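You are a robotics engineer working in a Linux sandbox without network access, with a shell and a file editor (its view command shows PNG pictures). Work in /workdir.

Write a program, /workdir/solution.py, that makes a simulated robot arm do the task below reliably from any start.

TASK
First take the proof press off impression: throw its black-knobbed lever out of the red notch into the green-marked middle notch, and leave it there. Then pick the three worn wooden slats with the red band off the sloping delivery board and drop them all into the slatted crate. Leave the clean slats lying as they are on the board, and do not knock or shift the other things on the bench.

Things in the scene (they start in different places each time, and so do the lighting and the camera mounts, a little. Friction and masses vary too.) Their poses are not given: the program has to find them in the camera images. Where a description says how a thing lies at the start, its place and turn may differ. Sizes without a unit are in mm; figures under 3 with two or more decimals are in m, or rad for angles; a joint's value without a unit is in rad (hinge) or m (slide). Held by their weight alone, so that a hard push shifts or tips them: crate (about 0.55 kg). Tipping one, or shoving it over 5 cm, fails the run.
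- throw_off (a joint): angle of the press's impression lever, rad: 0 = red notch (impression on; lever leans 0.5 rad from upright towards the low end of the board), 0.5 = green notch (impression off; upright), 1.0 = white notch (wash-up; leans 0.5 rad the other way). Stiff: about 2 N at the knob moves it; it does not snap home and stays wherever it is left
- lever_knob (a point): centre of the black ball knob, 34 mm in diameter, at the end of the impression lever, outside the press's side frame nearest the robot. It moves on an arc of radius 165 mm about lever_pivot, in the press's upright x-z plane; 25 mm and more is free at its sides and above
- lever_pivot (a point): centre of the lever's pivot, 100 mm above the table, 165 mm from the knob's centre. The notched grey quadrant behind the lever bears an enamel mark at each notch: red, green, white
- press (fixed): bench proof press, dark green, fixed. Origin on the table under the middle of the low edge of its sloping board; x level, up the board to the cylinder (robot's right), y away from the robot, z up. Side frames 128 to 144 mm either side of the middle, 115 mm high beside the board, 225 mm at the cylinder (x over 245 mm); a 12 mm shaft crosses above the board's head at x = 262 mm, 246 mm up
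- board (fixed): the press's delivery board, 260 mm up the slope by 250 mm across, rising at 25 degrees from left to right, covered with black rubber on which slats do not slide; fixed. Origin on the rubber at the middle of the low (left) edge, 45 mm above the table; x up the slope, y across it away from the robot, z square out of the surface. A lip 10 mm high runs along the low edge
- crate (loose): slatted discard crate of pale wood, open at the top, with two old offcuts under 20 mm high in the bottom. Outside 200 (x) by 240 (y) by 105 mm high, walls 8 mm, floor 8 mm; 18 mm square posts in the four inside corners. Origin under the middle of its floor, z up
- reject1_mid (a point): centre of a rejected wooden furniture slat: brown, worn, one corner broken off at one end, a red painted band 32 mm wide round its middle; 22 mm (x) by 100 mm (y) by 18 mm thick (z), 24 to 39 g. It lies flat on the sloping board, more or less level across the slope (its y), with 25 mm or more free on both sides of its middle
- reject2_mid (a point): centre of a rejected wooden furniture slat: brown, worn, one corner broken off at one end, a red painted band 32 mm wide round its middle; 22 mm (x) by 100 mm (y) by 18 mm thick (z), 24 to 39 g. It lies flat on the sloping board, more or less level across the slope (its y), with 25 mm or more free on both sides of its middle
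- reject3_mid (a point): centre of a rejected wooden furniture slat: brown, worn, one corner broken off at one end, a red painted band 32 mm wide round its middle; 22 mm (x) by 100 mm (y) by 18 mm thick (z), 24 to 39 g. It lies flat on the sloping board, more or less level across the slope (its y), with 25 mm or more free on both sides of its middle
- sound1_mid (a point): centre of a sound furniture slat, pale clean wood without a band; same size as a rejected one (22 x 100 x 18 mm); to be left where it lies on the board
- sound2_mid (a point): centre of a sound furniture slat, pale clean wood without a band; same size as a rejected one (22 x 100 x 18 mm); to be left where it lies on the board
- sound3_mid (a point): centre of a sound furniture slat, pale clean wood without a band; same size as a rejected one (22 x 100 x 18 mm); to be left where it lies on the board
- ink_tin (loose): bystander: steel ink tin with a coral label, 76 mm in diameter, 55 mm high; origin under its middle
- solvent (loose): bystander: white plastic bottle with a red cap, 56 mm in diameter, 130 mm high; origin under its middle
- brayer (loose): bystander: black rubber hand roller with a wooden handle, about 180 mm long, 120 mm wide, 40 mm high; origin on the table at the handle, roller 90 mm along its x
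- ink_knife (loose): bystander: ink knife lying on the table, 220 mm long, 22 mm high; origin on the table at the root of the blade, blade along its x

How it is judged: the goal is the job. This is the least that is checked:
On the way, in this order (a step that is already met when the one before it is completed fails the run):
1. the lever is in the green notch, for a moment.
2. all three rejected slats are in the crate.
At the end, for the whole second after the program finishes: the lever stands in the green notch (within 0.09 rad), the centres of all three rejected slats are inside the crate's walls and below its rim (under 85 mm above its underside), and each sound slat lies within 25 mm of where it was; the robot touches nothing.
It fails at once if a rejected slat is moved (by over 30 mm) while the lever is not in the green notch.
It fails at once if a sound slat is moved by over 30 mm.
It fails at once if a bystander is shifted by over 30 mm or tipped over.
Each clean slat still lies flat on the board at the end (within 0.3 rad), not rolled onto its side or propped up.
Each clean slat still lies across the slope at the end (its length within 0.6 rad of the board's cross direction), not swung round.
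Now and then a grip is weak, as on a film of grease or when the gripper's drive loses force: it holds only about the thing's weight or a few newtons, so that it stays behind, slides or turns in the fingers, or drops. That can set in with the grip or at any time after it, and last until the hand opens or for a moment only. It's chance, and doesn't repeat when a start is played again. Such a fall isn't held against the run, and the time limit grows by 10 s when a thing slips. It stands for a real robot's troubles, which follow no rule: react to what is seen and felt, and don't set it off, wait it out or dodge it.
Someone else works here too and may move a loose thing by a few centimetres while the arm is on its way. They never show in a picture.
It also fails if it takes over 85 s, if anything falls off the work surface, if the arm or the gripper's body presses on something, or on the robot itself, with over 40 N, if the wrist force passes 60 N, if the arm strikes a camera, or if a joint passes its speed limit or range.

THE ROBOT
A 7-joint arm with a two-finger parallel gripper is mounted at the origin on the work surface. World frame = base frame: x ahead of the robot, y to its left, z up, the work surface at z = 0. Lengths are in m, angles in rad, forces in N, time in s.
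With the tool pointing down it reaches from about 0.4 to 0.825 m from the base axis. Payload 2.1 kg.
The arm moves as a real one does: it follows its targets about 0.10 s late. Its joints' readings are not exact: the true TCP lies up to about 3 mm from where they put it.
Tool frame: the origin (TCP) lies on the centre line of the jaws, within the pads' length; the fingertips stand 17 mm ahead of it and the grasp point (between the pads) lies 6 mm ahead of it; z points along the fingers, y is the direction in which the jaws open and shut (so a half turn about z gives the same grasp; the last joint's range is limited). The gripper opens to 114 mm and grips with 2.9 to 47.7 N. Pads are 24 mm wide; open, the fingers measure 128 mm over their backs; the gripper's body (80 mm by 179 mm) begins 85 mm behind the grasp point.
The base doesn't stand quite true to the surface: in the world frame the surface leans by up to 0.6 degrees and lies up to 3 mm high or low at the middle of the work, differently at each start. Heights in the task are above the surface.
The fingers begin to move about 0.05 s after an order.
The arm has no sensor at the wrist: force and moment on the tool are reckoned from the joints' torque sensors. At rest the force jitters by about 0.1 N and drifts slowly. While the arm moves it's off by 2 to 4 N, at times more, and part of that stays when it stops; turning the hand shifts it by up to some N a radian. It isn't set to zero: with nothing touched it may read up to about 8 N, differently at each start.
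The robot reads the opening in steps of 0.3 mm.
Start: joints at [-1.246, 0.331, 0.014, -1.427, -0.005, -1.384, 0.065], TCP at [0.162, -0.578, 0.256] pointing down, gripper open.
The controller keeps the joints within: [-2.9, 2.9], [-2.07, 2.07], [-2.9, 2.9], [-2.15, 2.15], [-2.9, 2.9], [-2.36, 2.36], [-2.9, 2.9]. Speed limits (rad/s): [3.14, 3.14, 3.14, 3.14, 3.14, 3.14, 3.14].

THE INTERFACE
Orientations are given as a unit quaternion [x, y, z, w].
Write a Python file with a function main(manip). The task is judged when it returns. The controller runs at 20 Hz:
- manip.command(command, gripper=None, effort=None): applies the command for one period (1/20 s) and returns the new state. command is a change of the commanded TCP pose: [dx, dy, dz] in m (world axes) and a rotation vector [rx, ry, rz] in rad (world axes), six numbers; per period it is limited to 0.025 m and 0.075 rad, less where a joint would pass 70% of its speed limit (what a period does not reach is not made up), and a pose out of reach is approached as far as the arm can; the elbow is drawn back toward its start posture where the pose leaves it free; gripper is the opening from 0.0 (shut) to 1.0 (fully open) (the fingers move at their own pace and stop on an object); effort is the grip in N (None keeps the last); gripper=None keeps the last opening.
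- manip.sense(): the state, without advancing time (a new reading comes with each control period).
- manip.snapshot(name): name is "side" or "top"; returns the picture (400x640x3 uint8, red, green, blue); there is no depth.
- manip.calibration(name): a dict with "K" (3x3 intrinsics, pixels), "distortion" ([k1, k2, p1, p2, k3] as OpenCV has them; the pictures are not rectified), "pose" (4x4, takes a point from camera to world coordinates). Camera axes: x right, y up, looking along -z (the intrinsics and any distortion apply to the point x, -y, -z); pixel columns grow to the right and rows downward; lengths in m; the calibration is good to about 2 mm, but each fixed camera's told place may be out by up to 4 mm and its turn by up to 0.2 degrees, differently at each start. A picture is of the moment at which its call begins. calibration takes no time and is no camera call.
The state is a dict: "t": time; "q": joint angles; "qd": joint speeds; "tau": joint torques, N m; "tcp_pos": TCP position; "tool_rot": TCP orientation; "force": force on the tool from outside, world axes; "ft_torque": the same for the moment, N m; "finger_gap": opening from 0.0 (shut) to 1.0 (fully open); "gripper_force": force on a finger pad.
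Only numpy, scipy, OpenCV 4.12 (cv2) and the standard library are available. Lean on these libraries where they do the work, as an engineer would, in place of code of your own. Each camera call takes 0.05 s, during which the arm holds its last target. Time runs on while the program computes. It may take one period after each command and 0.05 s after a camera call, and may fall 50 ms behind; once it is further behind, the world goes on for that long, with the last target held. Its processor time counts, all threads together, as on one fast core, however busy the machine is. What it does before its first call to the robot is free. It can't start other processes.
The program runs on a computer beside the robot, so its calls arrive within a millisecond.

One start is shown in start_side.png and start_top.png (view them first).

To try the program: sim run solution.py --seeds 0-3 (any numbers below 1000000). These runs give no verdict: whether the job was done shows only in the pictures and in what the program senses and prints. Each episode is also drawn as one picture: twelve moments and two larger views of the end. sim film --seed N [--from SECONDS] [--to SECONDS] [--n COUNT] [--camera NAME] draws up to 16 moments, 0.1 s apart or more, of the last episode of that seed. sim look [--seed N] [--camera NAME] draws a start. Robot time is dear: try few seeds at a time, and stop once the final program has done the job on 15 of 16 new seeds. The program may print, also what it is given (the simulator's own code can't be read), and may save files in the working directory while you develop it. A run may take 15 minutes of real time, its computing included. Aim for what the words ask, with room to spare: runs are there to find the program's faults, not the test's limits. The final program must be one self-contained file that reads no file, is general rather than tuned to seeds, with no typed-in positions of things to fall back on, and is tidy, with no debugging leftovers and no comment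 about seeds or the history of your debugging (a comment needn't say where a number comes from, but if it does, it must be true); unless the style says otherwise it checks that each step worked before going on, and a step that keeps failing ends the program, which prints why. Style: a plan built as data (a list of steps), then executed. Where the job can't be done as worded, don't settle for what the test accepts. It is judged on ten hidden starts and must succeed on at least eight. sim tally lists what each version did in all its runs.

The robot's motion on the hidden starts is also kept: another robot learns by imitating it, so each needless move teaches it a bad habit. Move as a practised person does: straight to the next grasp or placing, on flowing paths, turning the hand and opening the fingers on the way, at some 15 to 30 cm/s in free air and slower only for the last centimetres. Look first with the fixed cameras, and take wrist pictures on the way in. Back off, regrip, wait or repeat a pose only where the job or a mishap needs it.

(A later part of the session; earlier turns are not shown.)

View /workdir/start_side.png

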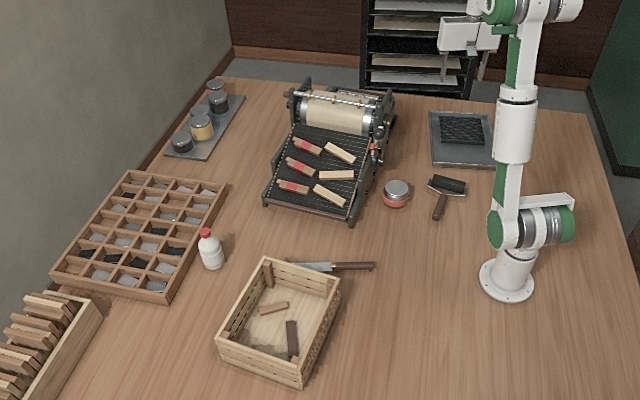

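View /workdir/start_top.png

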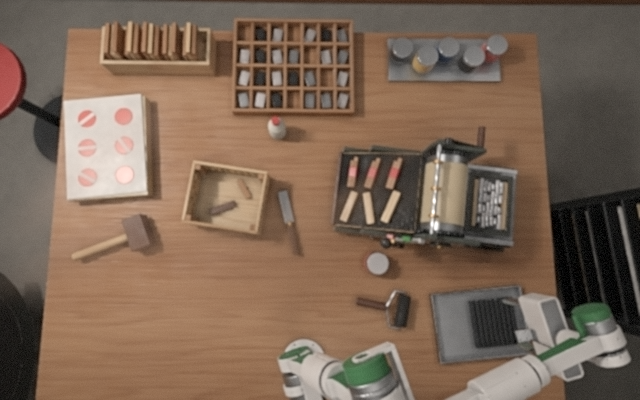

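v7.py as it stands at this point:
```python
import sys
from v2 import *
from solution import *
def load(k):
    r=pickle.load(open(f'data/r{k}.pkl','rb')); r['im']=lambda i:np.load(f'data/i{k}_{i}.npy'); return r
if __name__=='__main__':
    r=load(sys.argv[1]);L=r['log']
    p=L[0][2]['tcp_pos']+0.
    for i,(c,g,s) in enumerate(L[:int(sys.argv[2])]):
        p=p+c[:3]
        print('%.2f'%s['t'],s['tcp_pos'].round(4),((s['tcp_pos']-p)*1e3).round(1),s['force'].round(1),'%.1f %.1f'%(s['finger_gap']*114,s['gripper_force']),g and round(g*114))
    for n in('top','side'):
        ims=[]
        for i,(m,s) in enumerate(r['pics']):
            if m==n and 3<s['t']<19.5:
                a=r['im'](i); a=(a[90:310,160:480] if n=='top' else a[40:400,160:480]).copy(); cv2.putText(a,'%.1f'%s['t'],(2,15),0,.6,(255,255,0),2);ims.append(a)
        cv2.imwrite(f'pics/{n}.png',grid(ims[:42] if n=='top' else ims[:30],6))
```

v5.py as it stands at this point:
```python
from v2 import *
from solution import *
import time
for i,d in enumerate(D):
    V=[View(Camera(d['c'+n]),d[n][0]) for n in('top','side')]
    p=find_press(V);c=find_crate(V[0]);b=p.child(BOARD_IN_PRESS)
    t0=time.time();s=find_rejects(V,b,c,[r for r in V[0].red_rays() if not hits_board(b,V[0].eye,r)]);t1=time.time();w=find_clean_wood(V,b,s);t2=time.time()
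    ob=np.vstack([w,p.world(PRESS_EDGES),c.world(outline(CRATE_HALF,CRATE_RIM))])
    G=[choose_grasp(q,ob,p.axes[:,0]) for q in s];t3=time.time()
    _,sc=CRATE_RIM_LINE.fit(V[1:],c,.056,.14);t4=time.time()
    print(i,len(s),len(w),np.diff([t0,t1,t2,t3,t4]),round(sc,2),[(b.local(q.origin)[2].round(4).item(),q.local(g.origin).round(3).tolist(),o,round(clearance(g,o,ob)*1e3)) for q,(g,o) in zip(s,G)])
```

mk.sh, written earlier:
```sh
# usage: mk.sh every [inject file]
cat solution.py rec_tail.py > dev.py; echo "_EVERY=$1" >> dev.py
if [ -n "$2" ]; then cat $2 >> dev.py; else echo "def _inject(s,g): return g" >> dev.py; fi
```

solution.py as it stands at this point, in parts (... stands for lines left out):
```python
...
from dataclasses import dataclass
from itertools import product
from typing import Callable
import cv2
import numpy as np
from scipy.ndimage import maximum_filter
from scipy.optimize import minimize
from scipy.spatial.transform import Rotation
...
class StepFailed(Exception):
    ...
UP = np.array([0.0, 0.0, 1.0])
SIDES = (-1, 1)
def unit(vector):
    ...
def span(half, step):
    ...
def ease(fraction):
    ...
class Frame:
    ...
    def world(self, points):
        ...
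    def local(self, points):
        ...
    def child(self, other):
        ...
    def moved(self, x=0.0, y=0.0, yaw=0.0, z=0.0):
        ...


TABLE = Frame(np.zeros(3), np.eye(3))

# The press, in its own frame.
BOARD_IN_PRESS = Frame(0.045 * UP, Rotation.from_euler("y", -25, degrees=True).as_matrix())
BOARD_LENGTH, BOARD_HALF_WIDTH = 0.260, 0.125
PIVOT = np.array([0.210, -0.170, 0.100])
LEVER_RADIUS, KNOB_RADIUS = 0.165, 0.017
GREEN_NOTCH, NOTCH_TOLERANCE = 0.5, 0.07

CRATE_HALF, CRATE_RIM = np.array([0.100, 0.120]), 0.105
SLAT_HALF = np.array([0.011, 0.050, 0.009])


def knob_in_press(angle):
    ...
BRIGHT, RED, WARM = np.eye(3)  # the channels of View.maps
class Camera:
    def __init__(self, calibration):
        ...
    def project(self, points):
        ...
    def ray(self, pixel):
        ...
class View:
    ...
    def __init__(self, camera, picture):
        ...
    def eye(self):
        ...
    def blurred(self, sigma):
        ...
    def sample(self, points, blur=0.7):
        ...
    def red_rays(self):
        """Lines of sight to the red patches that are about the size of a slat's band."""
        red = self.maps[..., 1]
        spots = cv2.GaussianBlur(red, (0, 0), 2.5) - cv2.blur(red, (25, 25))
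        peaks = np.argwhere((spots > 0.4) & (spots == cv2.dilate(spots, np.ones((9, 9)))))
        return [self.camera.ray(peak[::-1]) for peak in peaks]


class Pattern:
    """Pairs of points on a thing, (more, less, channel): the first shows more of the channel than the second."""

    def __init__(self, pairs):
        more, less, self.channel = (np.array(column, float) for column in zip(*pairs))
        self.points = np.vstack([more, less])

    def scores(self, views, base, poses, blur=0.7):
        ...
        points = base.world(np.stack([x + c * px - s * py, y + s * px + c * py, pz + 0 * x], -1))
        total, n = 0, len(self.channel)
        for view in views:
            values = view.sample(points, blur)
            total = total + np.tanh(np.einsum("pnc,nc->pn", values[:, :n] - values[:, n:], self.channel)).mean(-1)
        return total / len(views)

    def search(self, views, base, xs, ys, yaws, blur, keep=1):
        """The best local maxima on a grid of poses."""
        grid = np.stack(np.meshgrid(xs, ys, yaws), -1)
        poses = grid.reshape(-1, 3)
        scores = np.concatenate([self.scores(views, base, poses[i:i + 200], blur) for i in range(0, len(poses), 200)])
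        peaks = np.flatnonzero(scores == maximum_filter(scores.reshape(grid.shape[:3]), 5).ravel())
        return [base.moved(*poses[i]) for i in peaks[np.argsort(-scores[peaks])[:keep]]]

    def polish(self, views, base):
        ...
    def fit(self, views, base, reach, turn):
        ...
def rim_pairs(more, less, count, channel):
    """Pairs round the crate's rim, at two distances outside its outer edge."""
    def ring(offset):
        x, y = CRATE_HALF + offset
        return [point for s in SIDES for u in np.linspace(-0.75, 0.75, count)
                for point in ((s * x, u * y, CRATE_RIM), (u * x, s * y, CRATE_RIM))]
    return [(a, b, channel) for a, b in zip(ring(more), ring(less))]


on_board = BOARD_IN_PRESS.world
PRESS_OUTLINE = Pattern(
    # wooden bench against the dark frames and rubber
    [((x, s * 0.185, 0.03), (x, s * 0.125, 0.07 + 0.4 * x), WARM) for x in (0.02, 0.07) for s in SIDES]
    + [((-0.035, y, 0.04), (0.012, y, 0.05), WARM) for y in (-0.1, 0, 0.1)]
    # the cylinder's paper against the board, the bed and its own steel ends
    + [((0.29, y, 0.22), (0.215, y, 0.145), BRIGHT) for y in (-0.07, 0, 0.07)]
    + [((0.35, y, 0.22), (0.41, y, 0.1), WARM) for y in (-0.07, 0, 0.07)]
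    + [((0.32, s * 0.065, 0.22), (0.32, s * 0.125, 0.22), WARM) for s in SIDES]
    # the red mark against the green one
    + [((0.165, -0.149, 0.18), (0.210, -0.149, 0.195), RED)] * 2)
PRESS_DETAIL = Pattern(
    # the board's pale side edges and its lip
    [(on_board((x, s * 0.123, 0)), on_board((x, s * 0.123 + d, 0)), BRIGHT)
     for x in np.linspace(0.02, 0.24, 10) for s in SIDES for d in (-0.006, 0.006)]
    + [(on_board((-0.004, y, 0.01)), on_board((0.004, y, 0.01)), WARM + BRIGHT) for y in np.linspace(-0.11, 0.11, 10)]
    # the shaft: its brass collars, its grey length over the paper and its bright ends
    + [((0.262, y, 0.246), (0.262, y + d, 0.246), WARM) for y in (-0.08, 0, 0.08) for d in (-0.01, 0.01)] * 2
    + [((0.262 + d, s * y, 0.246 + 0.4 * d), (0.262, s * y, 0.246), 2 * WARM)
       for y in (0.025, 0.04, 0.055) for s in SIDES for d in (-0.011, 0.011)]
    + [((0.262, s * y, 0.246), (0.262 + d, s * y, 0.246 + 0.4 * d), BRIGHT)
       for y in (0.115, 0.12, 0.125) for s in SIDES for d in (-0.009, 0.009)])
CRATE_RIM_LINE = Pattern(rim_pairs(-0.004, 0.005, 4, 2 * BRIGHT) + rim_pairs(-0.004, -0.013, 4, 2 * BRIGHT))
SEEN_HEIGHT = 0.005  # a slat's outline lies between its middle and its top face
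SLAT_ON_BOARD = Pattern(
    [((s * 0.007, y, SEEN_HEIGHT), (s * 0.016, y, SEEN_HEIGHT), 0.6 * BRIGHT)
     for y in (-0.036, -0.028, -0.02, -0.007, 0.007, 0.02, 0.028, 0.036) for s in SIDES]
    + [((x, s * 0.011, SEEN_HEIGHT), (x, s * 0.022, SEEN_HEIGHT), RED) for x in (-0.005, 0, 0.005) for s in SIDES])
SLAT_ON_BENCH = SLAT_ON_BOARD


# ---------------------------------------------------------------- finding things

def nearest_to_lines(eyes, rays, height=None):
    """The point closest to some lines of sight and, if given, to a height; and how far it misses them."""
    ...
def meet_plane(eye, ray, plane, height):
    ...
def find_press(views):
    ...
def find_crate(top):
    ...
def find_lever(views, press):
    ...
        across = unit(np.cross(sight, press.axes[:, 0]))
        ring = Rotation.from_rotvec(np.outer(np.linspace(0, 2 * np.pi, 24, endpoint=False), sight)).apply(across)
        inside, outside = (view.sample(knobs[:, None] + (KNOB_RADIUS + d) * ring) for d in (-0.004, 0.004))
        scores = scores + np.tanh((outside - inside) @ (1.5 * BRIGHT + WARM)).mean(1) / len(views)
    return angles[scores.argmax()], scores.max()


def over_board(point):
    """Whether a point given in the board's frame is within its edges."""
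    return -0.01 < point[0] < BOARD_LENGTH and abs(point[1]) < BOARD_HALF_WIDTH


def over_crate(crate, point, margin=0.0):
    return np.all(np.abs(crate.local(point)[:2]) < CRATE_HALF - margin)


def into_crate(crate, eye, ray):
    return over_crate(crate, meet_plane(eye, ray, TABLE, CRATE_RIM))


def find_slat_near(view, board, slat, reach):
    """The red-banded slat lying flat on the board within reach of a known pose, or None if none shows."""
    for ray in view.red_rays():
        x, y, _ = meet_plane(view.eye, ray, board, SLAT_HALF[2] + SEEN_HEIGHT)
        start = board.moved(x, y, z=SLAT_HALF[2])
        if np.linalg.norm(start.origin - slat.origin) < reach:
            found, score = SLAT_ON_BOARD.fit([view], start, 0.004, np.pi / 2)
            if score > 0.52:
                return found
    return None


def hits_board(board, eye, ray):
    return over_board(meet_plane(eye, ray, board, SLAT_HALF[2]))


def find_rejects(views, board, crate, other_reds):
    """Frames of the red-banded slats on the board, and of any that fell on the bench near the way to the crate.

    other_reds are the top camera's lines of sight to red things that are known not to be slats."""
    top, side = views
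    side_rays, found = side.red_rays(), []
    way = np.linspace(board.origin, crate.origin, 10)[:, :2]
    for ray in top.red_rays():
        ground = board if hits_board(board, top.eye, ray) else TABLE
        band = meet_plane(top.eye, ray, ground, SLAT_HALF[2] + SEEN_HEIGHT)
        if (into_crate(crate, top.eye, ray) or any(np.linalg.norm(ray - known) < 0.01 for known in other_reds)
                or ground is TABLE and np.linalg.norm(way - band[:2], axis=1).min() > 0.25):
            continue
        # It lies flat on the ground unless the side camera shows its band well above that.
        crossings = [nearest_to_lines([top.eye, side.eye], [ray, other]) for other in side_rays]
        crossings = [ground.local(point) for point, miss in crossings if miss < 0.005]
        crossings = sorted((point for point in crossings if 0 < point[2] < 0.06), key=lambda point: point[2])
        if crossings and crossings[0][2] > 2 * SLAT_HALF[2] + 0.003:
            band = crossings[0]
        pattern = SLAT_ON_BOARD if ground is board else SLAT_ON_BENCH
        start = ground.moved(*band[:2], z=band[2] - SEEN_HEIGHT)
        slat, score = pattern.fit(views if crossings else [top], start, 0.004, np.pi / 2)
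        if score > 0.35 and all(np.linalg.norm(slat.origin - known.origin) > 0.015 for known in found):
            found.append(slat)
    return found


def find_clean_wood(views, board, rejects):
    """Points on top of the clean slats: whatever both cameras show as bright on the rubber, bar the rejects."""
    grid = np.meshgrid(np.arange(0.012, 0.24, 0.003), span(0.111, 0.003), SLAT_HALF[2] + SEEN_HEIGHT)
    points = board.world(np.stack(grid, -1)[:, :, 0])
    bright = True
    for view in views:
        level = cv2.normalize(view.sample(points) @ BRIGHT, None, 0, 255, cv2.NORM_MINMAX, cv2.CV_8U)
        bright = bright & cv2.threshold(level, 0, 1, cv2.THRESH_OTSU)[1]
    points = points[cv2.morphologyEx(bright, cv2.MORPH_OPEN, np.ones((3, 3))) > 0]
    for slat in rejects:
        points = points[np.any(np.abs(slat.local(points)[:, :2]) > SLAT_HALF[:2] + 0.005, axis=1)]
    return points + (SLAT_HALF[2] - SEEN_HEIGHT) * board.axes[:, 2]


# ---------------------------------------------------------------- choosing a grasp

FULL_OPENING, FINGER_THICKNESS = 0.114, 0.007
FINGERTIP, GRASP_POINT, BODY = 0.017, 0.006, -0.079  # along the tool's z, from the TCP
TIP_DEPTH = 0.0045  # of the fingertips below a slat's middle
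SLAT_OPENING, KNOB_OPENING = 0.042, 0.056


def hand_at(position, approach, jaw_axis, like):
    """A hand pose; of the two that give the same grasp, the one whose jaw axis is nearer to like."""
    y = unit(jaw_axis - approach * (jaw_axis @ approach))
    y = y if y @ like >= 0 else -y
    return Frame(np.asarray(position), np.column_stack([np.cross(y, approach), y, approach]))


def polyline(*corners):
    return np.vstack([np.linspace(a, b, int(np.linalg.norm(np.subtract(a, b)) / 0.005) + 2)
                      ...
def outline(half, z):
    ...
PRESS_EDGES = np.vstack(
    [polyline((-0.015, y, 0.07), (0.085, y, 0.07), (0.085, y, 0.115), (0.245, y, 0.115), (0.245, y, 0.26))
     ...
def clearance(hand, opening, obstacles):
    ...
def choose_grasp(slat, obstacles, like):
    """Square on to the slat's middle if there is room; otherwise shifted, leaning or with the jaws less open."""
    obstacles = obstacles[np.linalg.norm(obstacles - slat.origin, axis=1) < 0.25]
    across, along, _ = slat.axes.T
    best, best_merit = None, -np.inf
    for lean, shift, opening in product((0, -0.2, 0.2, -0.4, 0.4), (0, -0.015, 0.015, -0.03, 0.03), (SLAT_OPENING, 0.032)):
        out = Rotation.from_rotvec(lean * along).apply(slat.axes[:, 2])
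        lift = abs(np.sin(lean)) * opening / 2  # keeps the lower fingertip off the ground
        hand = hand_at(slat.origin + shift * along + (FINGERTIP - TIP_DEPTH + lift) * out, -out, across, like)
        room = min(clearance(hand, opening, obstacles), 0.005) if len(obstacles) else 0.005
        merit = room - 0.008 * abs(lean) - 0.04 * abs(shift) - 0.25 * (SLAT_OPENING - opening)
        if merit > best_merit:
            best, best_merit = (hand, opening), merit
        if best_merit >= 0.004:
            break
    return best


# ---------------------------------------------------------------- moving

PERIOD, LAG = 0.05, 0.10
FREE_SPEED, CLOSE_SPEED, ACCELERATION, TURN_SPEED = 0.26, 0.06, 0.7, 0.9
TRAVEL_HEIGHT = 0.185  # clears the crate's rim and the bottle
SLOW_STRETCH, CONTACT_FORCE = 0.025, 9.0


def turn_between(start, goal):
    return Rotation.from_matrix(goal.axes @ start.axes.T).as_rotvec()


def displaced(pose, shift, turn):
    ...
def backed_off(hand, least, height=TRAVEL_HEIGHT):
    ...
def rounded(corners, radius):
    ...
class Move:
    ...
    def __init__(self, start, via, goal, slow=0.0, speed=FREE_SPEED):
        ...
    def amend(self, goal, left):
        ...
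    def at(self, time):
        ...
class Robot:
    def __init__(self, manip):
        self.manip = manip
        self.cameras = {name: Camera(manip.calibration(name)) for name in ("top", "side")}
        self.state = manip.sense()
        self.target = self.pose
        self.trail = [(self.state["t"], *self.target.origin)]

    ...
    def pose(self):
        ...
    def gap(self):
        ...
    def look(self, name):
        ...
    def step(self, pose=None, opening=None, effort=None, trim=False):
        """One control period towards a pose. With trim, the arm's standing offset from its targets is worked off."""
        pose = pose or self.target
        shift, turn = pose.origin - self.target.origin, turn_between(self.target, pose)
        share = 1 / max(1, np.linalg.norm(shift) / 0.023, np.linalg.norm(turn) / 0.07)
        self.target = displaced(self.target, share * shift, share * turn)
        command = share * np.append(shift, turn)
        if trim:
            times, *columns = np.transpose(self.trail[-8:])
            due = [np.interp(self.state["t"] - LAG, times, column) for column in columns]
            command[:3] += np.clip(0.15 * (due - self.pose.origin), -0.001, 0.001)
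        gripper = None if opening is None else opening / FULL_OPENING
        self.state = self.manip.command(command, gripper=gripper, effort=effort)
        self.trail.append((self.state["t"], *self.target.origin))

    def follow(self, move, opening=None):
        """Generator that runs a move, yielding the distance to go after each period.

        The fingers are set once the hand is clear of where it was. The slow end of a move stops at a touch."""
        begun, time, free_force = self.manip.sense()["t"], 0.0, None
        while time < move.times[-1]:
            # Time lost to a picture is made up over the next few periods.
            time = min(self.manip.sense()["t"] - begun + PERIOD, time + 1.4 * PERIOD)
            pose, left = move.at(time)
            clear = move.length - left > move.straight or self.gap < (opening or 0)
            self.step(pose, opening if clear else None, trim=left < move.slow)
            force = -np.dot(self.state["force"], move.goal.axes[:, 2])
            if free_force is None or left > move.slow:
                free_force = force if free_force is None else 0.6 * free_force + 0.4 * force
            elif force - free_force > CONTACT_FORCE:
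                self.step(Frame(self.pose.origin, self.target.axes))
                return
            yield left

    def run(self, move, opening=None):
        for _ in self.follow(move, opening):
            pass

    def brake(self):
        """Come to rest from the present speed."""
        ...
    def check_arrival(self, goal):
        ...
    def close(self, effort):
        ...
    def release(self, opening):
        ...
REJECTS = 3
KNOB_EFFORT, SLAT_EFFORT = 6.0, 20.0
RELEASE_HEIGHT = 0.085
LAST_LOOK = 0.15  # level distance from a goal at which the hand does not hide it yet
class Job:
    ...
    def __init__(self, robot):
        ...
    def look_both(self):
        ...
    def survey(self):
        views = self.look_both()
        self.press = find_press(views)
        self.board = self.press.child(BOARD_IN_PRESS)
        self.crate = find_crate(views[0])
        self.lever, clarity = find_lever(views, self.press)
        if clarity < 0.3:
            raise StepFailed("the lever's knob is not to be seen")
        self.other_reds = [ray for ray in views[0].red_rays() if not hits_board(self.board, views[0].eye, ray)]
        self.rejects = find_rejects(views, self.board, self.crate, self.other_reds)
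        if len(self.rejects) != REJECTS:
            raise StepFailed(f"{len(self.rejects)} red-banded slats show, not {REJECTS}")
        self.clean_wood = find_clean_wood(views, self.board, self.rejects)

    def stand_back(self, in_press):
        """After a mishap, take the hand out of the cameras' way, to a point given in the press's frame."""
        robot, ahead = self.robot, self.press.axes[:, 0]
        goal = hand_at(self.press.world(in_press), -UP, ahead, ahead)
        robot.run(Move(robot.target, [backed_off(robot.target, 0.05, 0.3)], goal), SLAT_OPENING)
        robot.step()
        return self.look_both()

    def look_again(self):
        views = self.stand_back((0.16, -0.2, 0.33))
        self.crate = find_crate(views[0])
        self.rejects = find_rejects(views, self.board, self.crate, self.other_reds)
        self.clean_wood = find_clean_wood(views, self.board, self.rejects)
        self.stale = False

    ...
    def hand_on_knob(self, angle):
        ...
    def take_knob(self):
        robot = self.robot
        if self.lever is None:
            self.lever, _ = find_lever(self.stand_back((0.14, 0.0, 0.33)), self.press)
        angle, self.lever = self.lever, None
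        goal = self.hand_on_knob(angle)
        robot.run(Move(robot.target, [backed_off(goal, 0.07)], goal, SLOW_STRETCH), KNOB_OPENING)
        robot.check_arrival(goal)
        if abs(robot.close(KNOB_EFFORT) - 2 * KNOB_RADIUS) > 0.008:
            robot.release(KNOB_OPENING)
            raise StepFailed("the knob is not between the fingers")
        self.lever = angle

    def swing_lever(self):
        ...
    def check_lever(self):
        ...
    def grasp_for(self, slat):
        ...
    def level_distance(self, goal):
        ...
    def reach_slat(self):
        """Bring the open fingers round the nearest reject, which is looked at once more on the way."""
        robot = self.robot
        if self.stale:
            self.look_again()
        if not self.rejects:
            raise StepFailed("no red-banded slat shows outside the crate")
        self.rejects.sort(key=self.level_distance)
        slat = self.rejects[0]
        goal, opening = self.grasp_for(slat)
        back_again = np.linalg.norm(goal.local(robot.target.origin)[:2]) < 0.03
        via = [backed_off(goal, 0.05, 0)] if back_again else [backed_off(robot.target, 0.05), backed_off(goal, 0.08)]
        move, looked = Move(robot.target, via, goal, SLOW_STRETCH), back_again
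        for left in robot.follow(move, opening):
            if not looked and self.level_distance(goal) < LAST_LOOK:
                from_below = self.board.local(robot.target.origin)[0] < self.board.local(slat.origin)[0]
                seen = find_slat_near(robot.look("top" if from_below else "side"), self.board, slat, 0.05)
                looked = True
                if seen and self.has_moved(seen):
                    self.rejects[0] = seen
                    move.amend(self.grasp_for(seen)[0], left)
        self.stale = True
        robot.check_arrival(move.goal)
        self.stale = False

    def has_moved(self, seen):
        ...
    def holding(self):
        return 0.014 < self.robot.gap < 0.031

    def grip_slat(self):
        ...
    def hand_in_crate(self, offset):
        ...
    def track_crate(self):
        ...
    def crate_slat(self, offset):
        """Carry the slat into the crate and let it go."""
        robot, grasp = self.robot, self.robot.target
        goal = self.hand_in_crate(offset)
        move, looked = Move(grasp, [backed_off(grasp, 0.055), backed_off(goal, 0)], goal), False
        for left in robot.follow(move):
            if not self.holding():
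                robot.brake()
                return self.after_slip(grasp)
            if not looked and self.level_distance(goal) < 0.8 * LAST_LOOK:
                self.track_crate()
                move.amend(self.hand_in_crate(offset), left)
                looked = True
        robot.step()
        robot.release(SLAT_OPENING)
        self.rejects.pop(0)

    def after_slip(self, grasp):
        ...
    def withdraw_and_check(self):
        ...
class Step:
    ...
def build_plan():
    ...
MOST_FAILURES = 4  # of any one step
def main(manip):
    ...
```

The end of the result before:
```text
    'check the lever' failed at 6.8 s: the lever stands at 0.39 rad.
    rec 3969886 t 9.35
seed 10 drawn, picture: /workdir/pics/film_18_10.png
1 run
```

```bash
cd /workdir; cat > v10.py <<'E'
from v7 import *
r=load(sys.argv[1]);t0,t1=map(float,sys.argv[2:4])
V=[View(Camera(r['cal'][n]),r['im'](i)) for i,n in enumerate(('top','side'))]
pr=find_press(V);cam=dict(top=V[0].camera,side=V[1].camera)
for c,g,s in r['log']:
    if t0<s['t']<t1: print('%.2f'%s['t'],(pr.local(s['tcp_pos'])*1e3).round(1),(s['force']@pr.axes).round(1),'%.1f %.1f'%(s['finger_gap']*114,s['gripper_force']),g and round(g*114))
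print([(n[0],round(s['t'],1),*np.round(find_lever([View(cam[n],r['im'](i))],pr),2).tolist()) for i,(n,s) in enumerate(r['pics'])])
E
python3 v10.py 3969886 2.5 5.6
```

```text
2.55 [ 132.4 -172.4  281.8] [-1.2  2.5  3.2] 56.0 0.0 56
2.60 [ 133.2 -172.5  277.5] [-1.3  1.7  3. ] 56.0 0.0 56
2.65 [ 134.  -172.3  273.6] [-2.1  1.6  4.8] 56.0 0.0 56
2.70 [ 134.8 -172.   269.9] [-0.5  3.1  3. ] 56.0 0.0 56
2.75 [ 135.5 -171.8  266.5] [-0.5  1.3  3.2] 56.0 0.0 56
2.80 [ 136.  -171.7  263.2] [-1.5  2.9  3.5] 56.0 0.0 56
2.85 [ 136.4 -171.6  260.1] [-1.7  2.3  4.2] 56.0 0.0 56
2.90 [ 136.8 -171.7  257.1] [-0.4  2.4  3.3] 56.0 0.0 56
2.95 [ 136.9 -171.6  254.5] [-1.8  2.3  2.5] 56.0 0.0 56
3.00 [ 136.8 -171.5  252.8] [-1.3  1.7  2.6] 56.0 0.0 None
3.05 [ 135.9 -170.9  252.2] [-1.4  0.6  3.9] 56.0 0.0 None
3.10 [ 135.1 -170.3  251.9] [-0.5  1.   4. ] 56.0 0.0 0.0
3.15 [ 134.4 -169.9  251.7] [-0.2  1.4  3.9] 53.1 0.0 0.0
3.20 [ 133.6 -169.8  251.4] [0.  1.7 3.9] 47.7 0.0 0.0
3.25 [ 132.9 -169.7  251.1] [0.  1.  4.4] 41.4 0.0 0.0
3.30 [ 132.4 -169.7  250.9] [-0.8  1.3  4.2] 34.7 0.8 0.0
3.35 [ 132.5 -169.7  250.8] [-0.5  1.5  4.5] 33.6 6.0 0.0
3.40 [ 132.5 -169.7  250.8] [-1.   1.7  4.3] 33.6 6.0 0.0
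3.45 [ 132.5 -169.7  250.8] [-0.4  1.5  3.3] 33.6 6.0 None
3.50 [ 132.5 -169.7  250.8] [-1.2  1.9  1.4] 33.6 6.0 None
3.55 [ 132.7 -169.7  250.9] [-2.3  2.3 -1.6] 33.6 6.0 None
3.60 [ 134.9 -169.7  252.1] [-4.7  2.9 -1.5] 33.6 6.0 None
3.65 [ 138.8 -169.7  254.4] [-3.   3.7 -2.2] 33.6 6.0 None
3.70 [ 143.8 -169.7  257. ] [-5.5  1.6  1.1] 33.6 6.0 None
3.75 [ 149.9 -169.5  260. ] [-5.   1.6  2.2] 33.6 6.0 None
3.80 [ 156.5 -169.4  262.9] [-7.2  0.9  5.8] 33.6 6.0 None
3.85 [ 163.2 -169.4  265.5] [-7.1 -1.3  5.8] 33.6 6.0 None
3.90 [ 170.3 -169.2  267.6] [-6.9 -0.1  5.2] 33.6 6.0 None
3.95 [ 177.2 -169.   269. ] [-7.3  1.8  6.6] 33.6 6.0 None
4.00 [ 184.1 -168.8  270.1] [-5.9  0.7  5.5] 33.6 6.0 None
4.05 [ 191.1 -168.7  270.7] [-6.6  1.1  3.9] 33.6 6.0 None
4.10 [ 197.8 -168.6  271. ] [-6.7  2.   4.5] 33.6 6.0 None
4.15 [ 203.4 -168.6  271.2] [-5.1  1.9  5.3] 33.6 6.0 None
4.20 [ 207.3 -168.6  271.2] [-4.5  2.9  5.7] 33.6 6.0 None
4.25 [ 209.4 -168.7  271.1] [-5.9  2.6  6.3] 33.6 6.0 None
4.30 [ 210.1 -168.7  271.1] [-6.9  3.5  5.3] 33.6 6.0 56
4.35 [ 211.9 -169.1  270.9] [-4.2  2.2  2.7] 36.8 0.3 56
4.40 [ 213.8 -169.7  270.7] [-1.5  3.   2.3] 41.9 0.0 56
4.45 [ 215.1 -170.5  270.6] [-0.8  2.1  1.8] 48.2 0.0 56
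4.50 [ 215.8 -171.5  270.5] [-1.   2.9  2.2] 53.4 0.0 None
4.55 [ 215.8 -172.5  270.8] [-0.9  2.2  1.9] 55.1 0.0 None
4.60 [ 215.2 -173.4  272.1] [-0.   2.9  0.2] 55.7 0.0 None
4.65 [ 213.6 -173.6  274.8] [-0.5  0.8 -0.5] 56.0 0.0 None
4.70 [ 212.3 -172.4  279.1] [ 0.2  0.6 -0.9] 56.0 0.0 None
4.75 [ 211.1 -170.3  285.7] [-0.7  0.8  0.5] 56.0 0.0 None
4.80 [ 209.8 -167.9  293.6] [0.4 0.4 2.8] 56.0 0.0 42
4.85 [ 207.3 -166.4  300.1] [1.8 1.4 2.4] 53.1 0.0 42
4.90 [ 200.4 -164.9  302.7] [1.  0.  0.8] 47.7 0.0 42
4.95 [ 187.8 -156.5  301.9] [-3.6  0.5  4.1] 43.9 1.5 42
5.00 [ 180.6 -153.   299.9] [ 0.8  0.5 14.4] 42.8 6.3 42
5.10 [ 167.  -150.4  297.1] [ -1.8 -13.7  22.8] 42.2 8.0 42
5.15 [ 160.5 -135.9  290.6] [5.6 3.8 4.7] 41.9 0.0 42
5.20 [ 141.9 -130.6  280.1] [-1.9  1.8  2.4] 41.9 0.0 42
5.25 [ 126.3 -123.6  272. ] [-0.6  1.4  1.6] 41.9 0.0 42
5.30 [ 110.8 -113.6  264.9] [-1.   4.   2.9] 41.9 0.0 42
5.35 [  99.4 -108.1  258.6] [-1.   1.5  3.1] 41.9 0.0 42
5.40 [  89.9 -103.5  252.4] [-0.   3.   4.2] 41.9 0.0 42
5.45 [ 80.  -98.5 246.2] [0.7 1.3 3.3] 41.9 0.0 42
5.50 [ 69.8 -93.  240. ] [0.7 1.2 3.9] 41.9 0.0 42
5.55 [ 59.2 -86.9 233.8] [1.4 0.  3. ] 41.9 0.0 42
[('t', 0.0, 0.02, 0.81), ('s', 0.1, 0.03, 0.51), ('s', 5.0, 0.48, 0.7), ('t', 6.7, 0.39, 0.89), ('t', 8.8, 0.39, 0.81), ('s', 8.8, 0.42, 0.55), ('t', 9.2, 0.39, 0.81), ('s', 9.3, 0.42, 0.56)]
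```

```bash
cd /workdir; cat > v11.py <<'E'
from v7 import *
import glob
def starts():
    for d in D: yield 'p',{n:d['c'+n] for n in('top','side')},[d['top'][0],d['side'][0]]
    for f in sorted(glob.glob('data/r*.pkl')):
        r=load(f[6:-4]); yield f[6:-4],r['cal'],[r['im'](0),r['im'](1)]
if __name__=='__main__':
  for k,cal,ims in starts():
    V=[View(Camera(cal[n]),ims[i]) for i,n in enumerate(('top','side'))]
    p=find_press(V);b=p.child(BOARD_IN_PRESS);o=[]
    for v in V:
        red=v.maps[...,1];spots = cv2.GaussianBlur(red, (0, 0), 2.5) - cv2.blur(red, (25, 25))
        pk=np.argwhere((spots > 0.05) & (spots == cv2.dilate(spots, np.ones((9, 9)))))
        o.append(np.sort([spots[tuple(q)] for q in pk if hits_board(b,v.eye,v.camera.ray(q[::-1]))])[::-1][:6].round(2))
    print(k,*o)
E
python3 v11.py
```

```text
p [1.11 0.97 0.94 0.16 0.08 0.05] [1.16 1.14 1.14 0.15 0.12 0.1 ]
p [1.26 1.21 1.18 0.18 0.1  0.1 ] [1.1  1.06 1.06 0.15 0.14 0.12]
p [1.19 1.18 1.16 0.18 0.08 0.07] [1.18 1.18 1.17 0.13 0.1  0.1 ]
p [1.   0.97 0.78 0.11 0.09 0.05] [1.18 1.14 1.09 0.08]
p [1.1  0.99 0.98 0.19 0.09 0.08] [1.07 1.06 1.06 0.08 0.07 0.07]
p [1.07 0.92 0.76 0.13 0.1  0.1 ] [1.14 1.13 1.05 0.15 0.08 0.08]
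p [1.15 1.14 1.14 0.18 0.07 0.06] [1.23 1.2  1.17 0.09 0.08 0.08]
p [1.29 1.26 1.19 0.2  0.12 0.05] [1.08 1.03 1.   0.12 0.11 0.09]
p [1.22 1.07 0.98 0.19 0.13 0.12] [1.04 1.02 1.01 0.13 0.12 0.1 ]
p [0.77 0.74 0.62 0.18 0.18 0.12] [1.04 1.03 1.02 0.14 0.13 0.12]
3431302 [1.28 1.25 1.19 0.21 0.14 0.12] [1.08 1.03 1.   0.11 0.1  0.09]
3538192 [0.77 0.59 0.53 0.19 0.05] [1.   0.99 0.96 0.09 0.05 0.05]
3615746 [1.   0.98 0.78 0.1  0.09 0.05] [1.19 1.13 1.09 0.07]
3628502 [0.67 0.4  0.34 0.23] [1.   0.99 0.99 0.77 0.07 0.06]
3932710 [0.79 0.61 0.3  0.17 0.06] [1.11 1.09 1.07 0.11 0.1  0.06]
3969886 [1.09 1.07 0.92 0.09 0.05] [0.92 0.86 0.85 0.09 0.06 0.05]
```

```bash
cd /workdir; python3 - <<'E'
s=open('solution.py').read()
def rep(a,b,n=1):
    global s
    assert s.count(a)>=1,a
    s=s.replace(a,b)
def between(a,b,new):
    global s
    i=s.index(a);j=s.index(b,i);s=s[:i]+new+s[j:]
between('        red = self.maps[..., 1]','class Pattern','''        red = cv2.GaussianBlur(self.maps[..., 1], (0, 0), 2.5)
        spots = red - cv2.blur(red, (25, 25))
        peaks = np.argwhere((red > 0.35) & (spots > 0.27) & (spots == cv2.dilate(spots, np.ones((9, 9)))))
        return [self.camera.ray(peak[::-1]) for peak in peaks]


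''')
between('SLAT_ON_BOARD = Pattern','SLAT_ON_BENCH =','''BAND_PAIRS = [((x, s * 0.011, SEEN_HEIGHT), (x, s * 0.022, SEEN_HEIGHT), RED) for x in (-0.005, 0, 0.005) for s in SIDES]
BAND = Pattern(BAND_PAIRS)
SLAT_ON_BOARD = Pattern(BAND_PAIRS + [((s * 0.007, y, SEEN_HEIGHT), (s * 0.016, y, SEEN_HEIGHT), 0.6 * BRIGHT)
                                      for y in (-0.036, -0.028, -0.02, -0.007, 0.007, 0.02, 0.028, 0.036) for s in SIDES])
''')
rep('''    def search(self, views''','''    def score(self, view, frame):
        return self.scores([view], frame, (0, 0, 0))[0]

    def search(self, views''')
rep("PIVOT = np.array([0.210, -0.170, 0.100])","PIVOT = np.array([0.210, -0.170, 0.100])\nRED_MARK, GREEN_MARK = (0.165, -0.149, 0.180), (0.210, -0.149, 0.195)")
rep("((0.165, -0.149, 0.18), (0.210, -0.149, 0.195), RED)","(RED_MARK, GREEN_MARK, RED)")
between('def over_board','def over_crate','')
between('def find_slat_near','def find_clean_wood','''def hits_board(board, eye, ray):
    x, y, _ = meet_plane(eye, ray, board, SLAT_HALF[2] + SEEN_HEIGHT)
    return -0.005 < x < BOARD_LENGTH and abs(y) < BOARD_HALF_WIDTH


def slat_on_ray(view, ray, ground, raised=0.0):
    """A first guess at the slat whose band is seen along a ray, lying on the ground or raised above it."""
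    x, y, _ = meet_plane(view.eye, ray, ground, raised + SLAT_HALF[2] + SEEN_HEIGHT)
    return ground.moved(x, y, z=raised + SLAT_HALF[2])


def shows_reject(view, pattern, slat, least=0.35):
    return pattern.score(view, slat) > least and BAND.score(view, slat) > 0.12


def find_slat_near(view, board, slat, reach):
    """The red-banded slat lying flat on the board within reach of a known pose, or None if none shows."""
    for ray in view.red_rays():
        guess = slat_on_ray(view, ray, board)
        if np.linalg.norm(guess.origin - slat.origin) < reach:
            found, _ = SLAT_ON_BOARD.fit([view], guess, 0.004, np.pi / 2)
            if shows_reject(view, SLAT_ON_BOARD, found, 0.48):
                return found
    return None


def find_rejects_on_board(views, press, heights=(0.0,)):
    """Frames of the red-banded slats on the board. Glare can hide a band from one camera, so both are asked."""
    board, found = press.child(BOARD_IN_PRESS), []
    for view in views:
        for ray in view.red_rays():
            taken = [press.world(RED_MARK)] + [slat.origin for slat in found]
            if not hits_board(board, view.eye, ray) or np.linalg.norm(np.cross(taken - view.eye, ray), axis=1).min() < 0.016:
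                continue
            fits = [SLAT_ON_BOARD.fit(views, slat_on_ray(view, ray, board, h), 0.004, np.pi / 2) for h in heights]
            slat, _ = fits[np.argmax([score - 3 * h for (_, score), h in zip(fits, heights)])]
            if shows_reject(view, SLAT_ON_BOARD, slat):
                found.append(slat)
    return found


def find_rejects_on_bench(top, board, crate, other_reds):
    """Frames of red-banded slats that fell near the way to the crate. other_reds are rays to things that are no slats."""
    way, found = np.linspace(board.origin, crate.origin, 10)[:, :2], []
    for ray in top.red_rays():
        guess = slat_on_ray(top, ray, TABLE)
        if (hits_board(board, top.eye, ray) or into_crate(crate, top.eye, ray)
                or any(np.linalg.norm(ray - known) < 0.01 for known in other_reds)
                or np.linalg.norm(way - guess.origin[:2], axis=1).min() > 0.25):
            continue
        slat, _ = SLAT_ON_BENCH.fit([top], guess, 0.004, np.pi / 2)
        if shows_reject(top, SLAT_ON_BENCH, slat, 0.1):
            found.append(slat)
    return found


''')
rep('''        self.rejects = find_rejects(views, self.board, self.crate, self.other_reds)
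        if len(self.rejects) != REJECTS''','''        self.rejects = find_rejects_on_board(views, self.press)
        if len(self.rejects) != REJECTS''')
rep("self.rejects = find_rejects(views, self.board, self.crate, self.other_reds)","self.rejects = self.rejects_outside_crate(views)")
rep('''    def stand_back(self''','''    def rejects_outside_crate(self, views):
        """Wherever they may have fallen: on the board, on other slats or on the bench."""
        return (find_rejects_on_board(views, self.press, heights=(0.0, 0.009, 0.018))
                + find_rejects_on_bench(views[0], self.board, self.crate, self.other_reds))

    def way_out(self, height=TRAVEL_HEIGHT):
        """The first corner of a path: off the knob upwards and sideways, otherwise straight back."""
        hand = self.robot.target
        if np.linalg.norm(self.press.local(hand.origin) - knob_in_press(GREEN_NOTCH)) < 0.03:
            return hand.origin + self.press.axes @ (0, 0.05, 0.055)
        return backed_off(hand, 0.055, height)

    def stand_back(self''')
rep("[backed_off(robot.target, 0.05, 0.3)]","[self.way_out(0.32)]")
rep("[backed_off(robot.target, 0.05), backed_off(goal, 0.08)]","[self.way_out(), backed_off(goal, 0.08)]")
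rep("[backed_off(grasp, 0.055), backed_off(goal, 0)]","[self.way_out(), backed_off(goal, 0)]")
rep("self.stand_back((0.16, -0.2, 0.33))","self.stand_back((0.16, -0.19, 0.35))")
rep("self.stand_back((0.14, 0.0, 0.33))","self.stand_back((0.14, 0.0, 0.35))")
rep("(SLAT_OPENING, 0.032)","(SLAT_OPENING, 0.034)")
rep("0.014 < self.robot.gap < 0.031","0.014 < self.robot.gap < 0.030")
rep('''        robot = self.robot
        if self.stale:''','''        robot = self.robot
        if self.holding():
            return
        if self.stale:''')
rep('''        robot.step()
        robot.release(SLAT_OPENING)''','''        robot.step()
        if not over_crate(self.crate, robot.pose.origin, margin=0.04):
            raise StepFailed("the hand was stopped on its way to the crate")
        robot.release(SLAT_OPENING)''')
# motion
rep("SLOW_STRETCH, CONTACT_FORCE = 0.025, 9.0","SLOW_STRETCH = 0.025\nTOUCH_FORCE, BUMP_FORCE = 9.0, 16.0")
rep('''        self.trail = [(self.state["t"], *self.target.origin)]''','''        self.trail = [(self.state["t"], *self.target.origin)]
        self.trims = 0''')
rep('''            command[:3] += np.clip(0.15 * (due - self.pose.origin), -0.001, 0.001)''','''            self.trims += 1
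            command[:3] += max(1 / (self.trims + 5), 0.02) * np.clip(due - self.pose.origin, -0.01, 0.01)''')
between('        The fingers are set once','    def run(self','''        The fingers are set once the hand is clear of where it was. A bump ends the move, and so does a touch
        on its slow last stretch."""
        begun, time, free_force = self.manip.sense()["t"], 0.0, np.array(self.state["force"])
        while time < move.times[-1]:
            # Time lost to a picture is made up over the next few periods.
            time = min(self.manip.sense()["t"] - begun + PERIOD, time + 1.3 * PERIOD)
            pose, left = move.at(time)
            clear = move.length - left > move.straight or self.gap < (opening or 0)
            self.step(pose, opening if clear else None, trim=opening is not None)
            push = self.state["force"] - free_force
            if left >= move.slow:
                free_force = free_force + 0.2 * push
            if np.linalg.norm(push) > BUMP_FORCE and move.length - left > 0.01 or \\
                    left < move.slow and -push @ move.goal.axes[:, 2] > TOUCH_FORCE:
                self.step(Frame(self.pose.origin, self.target.axes))
                return
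            yield left

''')
open('solution.py','w').write(s)
E
cat > v5.py <<'E'
from v11 import *
import time
for k,cal,ims in starts():
    V=[View(Camera(cal[n]),ims[i]) for i,n in enumerate(('top','side'))]
    p=find_press(V);c=find_crate(V[0]);b=p.child(BOARD_IN_PRESS)
    s=find_rejects_on_board(V,p);s2=find_rejects_on_board(V,p,(0,.009,.018))
    print(k,len(s),[b.local(q.origin)[2].round(3).item() for q in s2],np.array([[P.score(v,q) for q in s] for P in (BAND,SLAT_ON_BOARD) for v in V]).min(1).round(2),np.round(find_lever(V,p),2),len(find_rejects_on_bench(V[0],b,c,[])), [round(PRESS_DETAIL.score(v,p),2) for v in V])
E
python3 v5.py
cat >> rec_tail.py <<'E'
_ca=Robot.check_arrival
def _ca2(self,g):
    try: _ca(self,g)
    finally: _errs.append((g.local(self.pose.origin)*1e3).round().astype(int).tolist())
Robot.check_arrival=_ca2
_errs=[]
_m2=main
def main(m):
    try:_m2(m)
    finally: print('arrive',_errs)
E
sh mk.sh 0; sim run dev.py --seeds 10,12,13,14
```

```text
p 3 [0.009, 0.009, 0.009] [0.62 0.77 0.57 0.72] [-0.03  0.88] 2 [np.float64(0.43), np.float64(0.67)]
p 3 [0.009, 0.009, 0.009] [0.7  0.7  0.59 0.8 ] [0.   0.55] 2 [np.float64(0.49), np.float64(0.67)]
p 3 [0.009, 0.009, 0.009] [0.72 0.75 0.67 0.7 ] [0.01 0.55] 1 [np.float64(0.51), np.float64(0.52)]
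p 3 [0.009, 0.009, 0.009] [0.51 0.73 0.64 0.69] [0.06 0.68] 1 [np.float64(0.54), np.float64(0.64)]
p 3 [0.009, 0.009, 0.009] [0.62 0.71 0.67 0.68] [-0.04  0.64] 2 [np.float64(0.46), np.float64(0.49)]
p 3 [0.009, 0.009, 0.009] [0.51 0.74 0.58 0.73] [0.01 0.65] 2 [np.float64(0.48), np.float64(0.67)]
p 3 [0.009, 0.009, 0.009] [0.72 0.76 0.6  0.8 ] [-0.06  0.55] 2 [np.float64(0.42), np.float64(0.51)]
p 3 [0.009, 0.009, 0.009] [0.71 0.66 0.61 0.74] [-0.06  0.65] 2 [np.float64(0.42), np.float64(0.34)]
p 3 [0.009, 0.009, 0.009] [0.62 0.71 0.67 0.62] [0.04 0.57] 2 [np.float64(0.49), np.float64(0.51)]
p 3 [0.009, 0.009, 0.009] [0.43 0.74 0.57 0.69] [-0.02  0.64] 1 [np.float64(0.44), np.float64(0.57)]
3431302 3 [0.009, 0.009, 0.009] [0.71 0.63 0.61 0.73] [-0.06  0.66] 2 [np.float64(0.41), np.float64(0.34)]
3538192 3 [0.009, 0.009, 0.009] [0.35 0.7  0.61 0.65] [-0.02  0.57] 2 [np.float64(0.53), np.float64(0.57)]
3615746 3 [0.009, 0.009, 0.009] [0.5  0.74 0.64 0.69] [0.06 0.67] 1 [np.float64(0.54), np.float64(0.64)]
3628502 3 [0.009, 0.009, 0.009] [-0.1   0.64  0.46  0.73] [0.01 0.55] 2 [np.float64(0.48), np.float64(0.43)]
3932710 3 [0.009, 0.009, 0.009] [0.15 0.72 0.57 0.74] [0.05 0.48] 2 [np.float64(0.45), np.float64(0.62)]
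3969886 3 [0.009, 0.009, 0.009] [0.61 0.64 0.61 0.59] [0.02 0.66] 2 [np.float64(0.51), np.float64(0.53)]
seed 10: ran (26.42 s, 0.17 s of it while the program computed)
  peaks (forces smoothed over 0.04 s; joint_speed as a share of its limit): {'wrist_N': 8.2, 'joint_speed': 0.29}
  printed:
    lever0 0.02 slats [[0.121, 0.057], [0.184, 0.057], [0.05, -0.054]]
    Lever seen at 0.51 rad; no reject shows outside the crate, 3 red bands show in it.
    clean wood: max dist 3.0 mm
    Job done.
    rec 3969886 t 25.1167
    arrive [[-3, 1, 3], [0, 0, 1], [-2, 0, 0], [-1, -1, -1], [0, -2, -1]]
seed 12: ran (25.83 s, 0.18 s of it while the program computed)
  peaks (forces smoothed over 0.04 s; joint_speed as a share of its limit): {'wrist_N': 7.56, 'joint_speed': 0.33}
  printed:
    lever0 0.01 slats [[0.121, 0.063], [0.179, 0.057], [0.054, 0.068]]
    slat unseen at 12.8
    Lever seen at -0.09 rad; no reject shows outside the crate, 4 red bands show in it.
    clean wood: max dist 3.0 mm
    Job done.
    rec 3628502 t 24.5333
    arrive [[-2, 3, 2], [-1, 5, 0], [-1, 2, 1], [-1, 1, -1], [-1, 0, -1]]
seed 13: ran (22.87 s, 0.17 s of it while the program computed)
  peaks (forces smoothed over 0.04 s; joint_speed as a share of its limit): {'wrist_N': 9.22, 'joint_speed': 0.25}; upsets: ['crate was moved 32 mm at 8.3 s']
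  printed:
    lever0 0.05 slats [[0.182, 0.063], [0.054, 0.054], [0.119, -0.06]]
    crate shift 32 mm at 8.7 
    Lever seen at 0.52 rad; no reject shows outside the crate, 3 red bands show in it.
    clean wood: max dist 3.0 mm
    Job done.
    rec 3932710 t 21.575
    arrive [[-1, 2, -1], [-1, 2, 0], [-4, 0, 1], [-1, -1, -2], [-1, -2, -1]]
seed 14: ran (25.07 s, 0.17 s of it while the program computed)
  peaks (forces smoothed over 0.04 s; joint_speed as a share of its limit): {'wrist_N': 6.31, 'joint_speed': 0.51}
  printed:
    lever0 0.02 slats [[0.12, 0.055], [0.185, -0.053], [0.049, -0.055]]
    'crate slat 3' failed at 19.0 s: the slat stayed behind.
    Lever seen at 0.51 rad; no reject shows outside the crate, 4 red bands show in it.
    clean wood: max dist 6.0 mm
    Job done.
    rec 3762768 t 23.7667
    arrive [[-2, -1, 2], [-1, 1, 0], [-2, 1, 0], [-1, -1, -1], [-1, -1, -1], [-1, 0, -1]]
seed 10 drawn, picture: /workdir/pics/film_22_10.png
seed 12 drawn, picture: /workdir/pics/film_22_12.png
seed 13 drawn, picture: /workdir/pics/film_22_13.png
seed 14 drawn, picture: /workdir/pics/film_22_14.png
4 run
```

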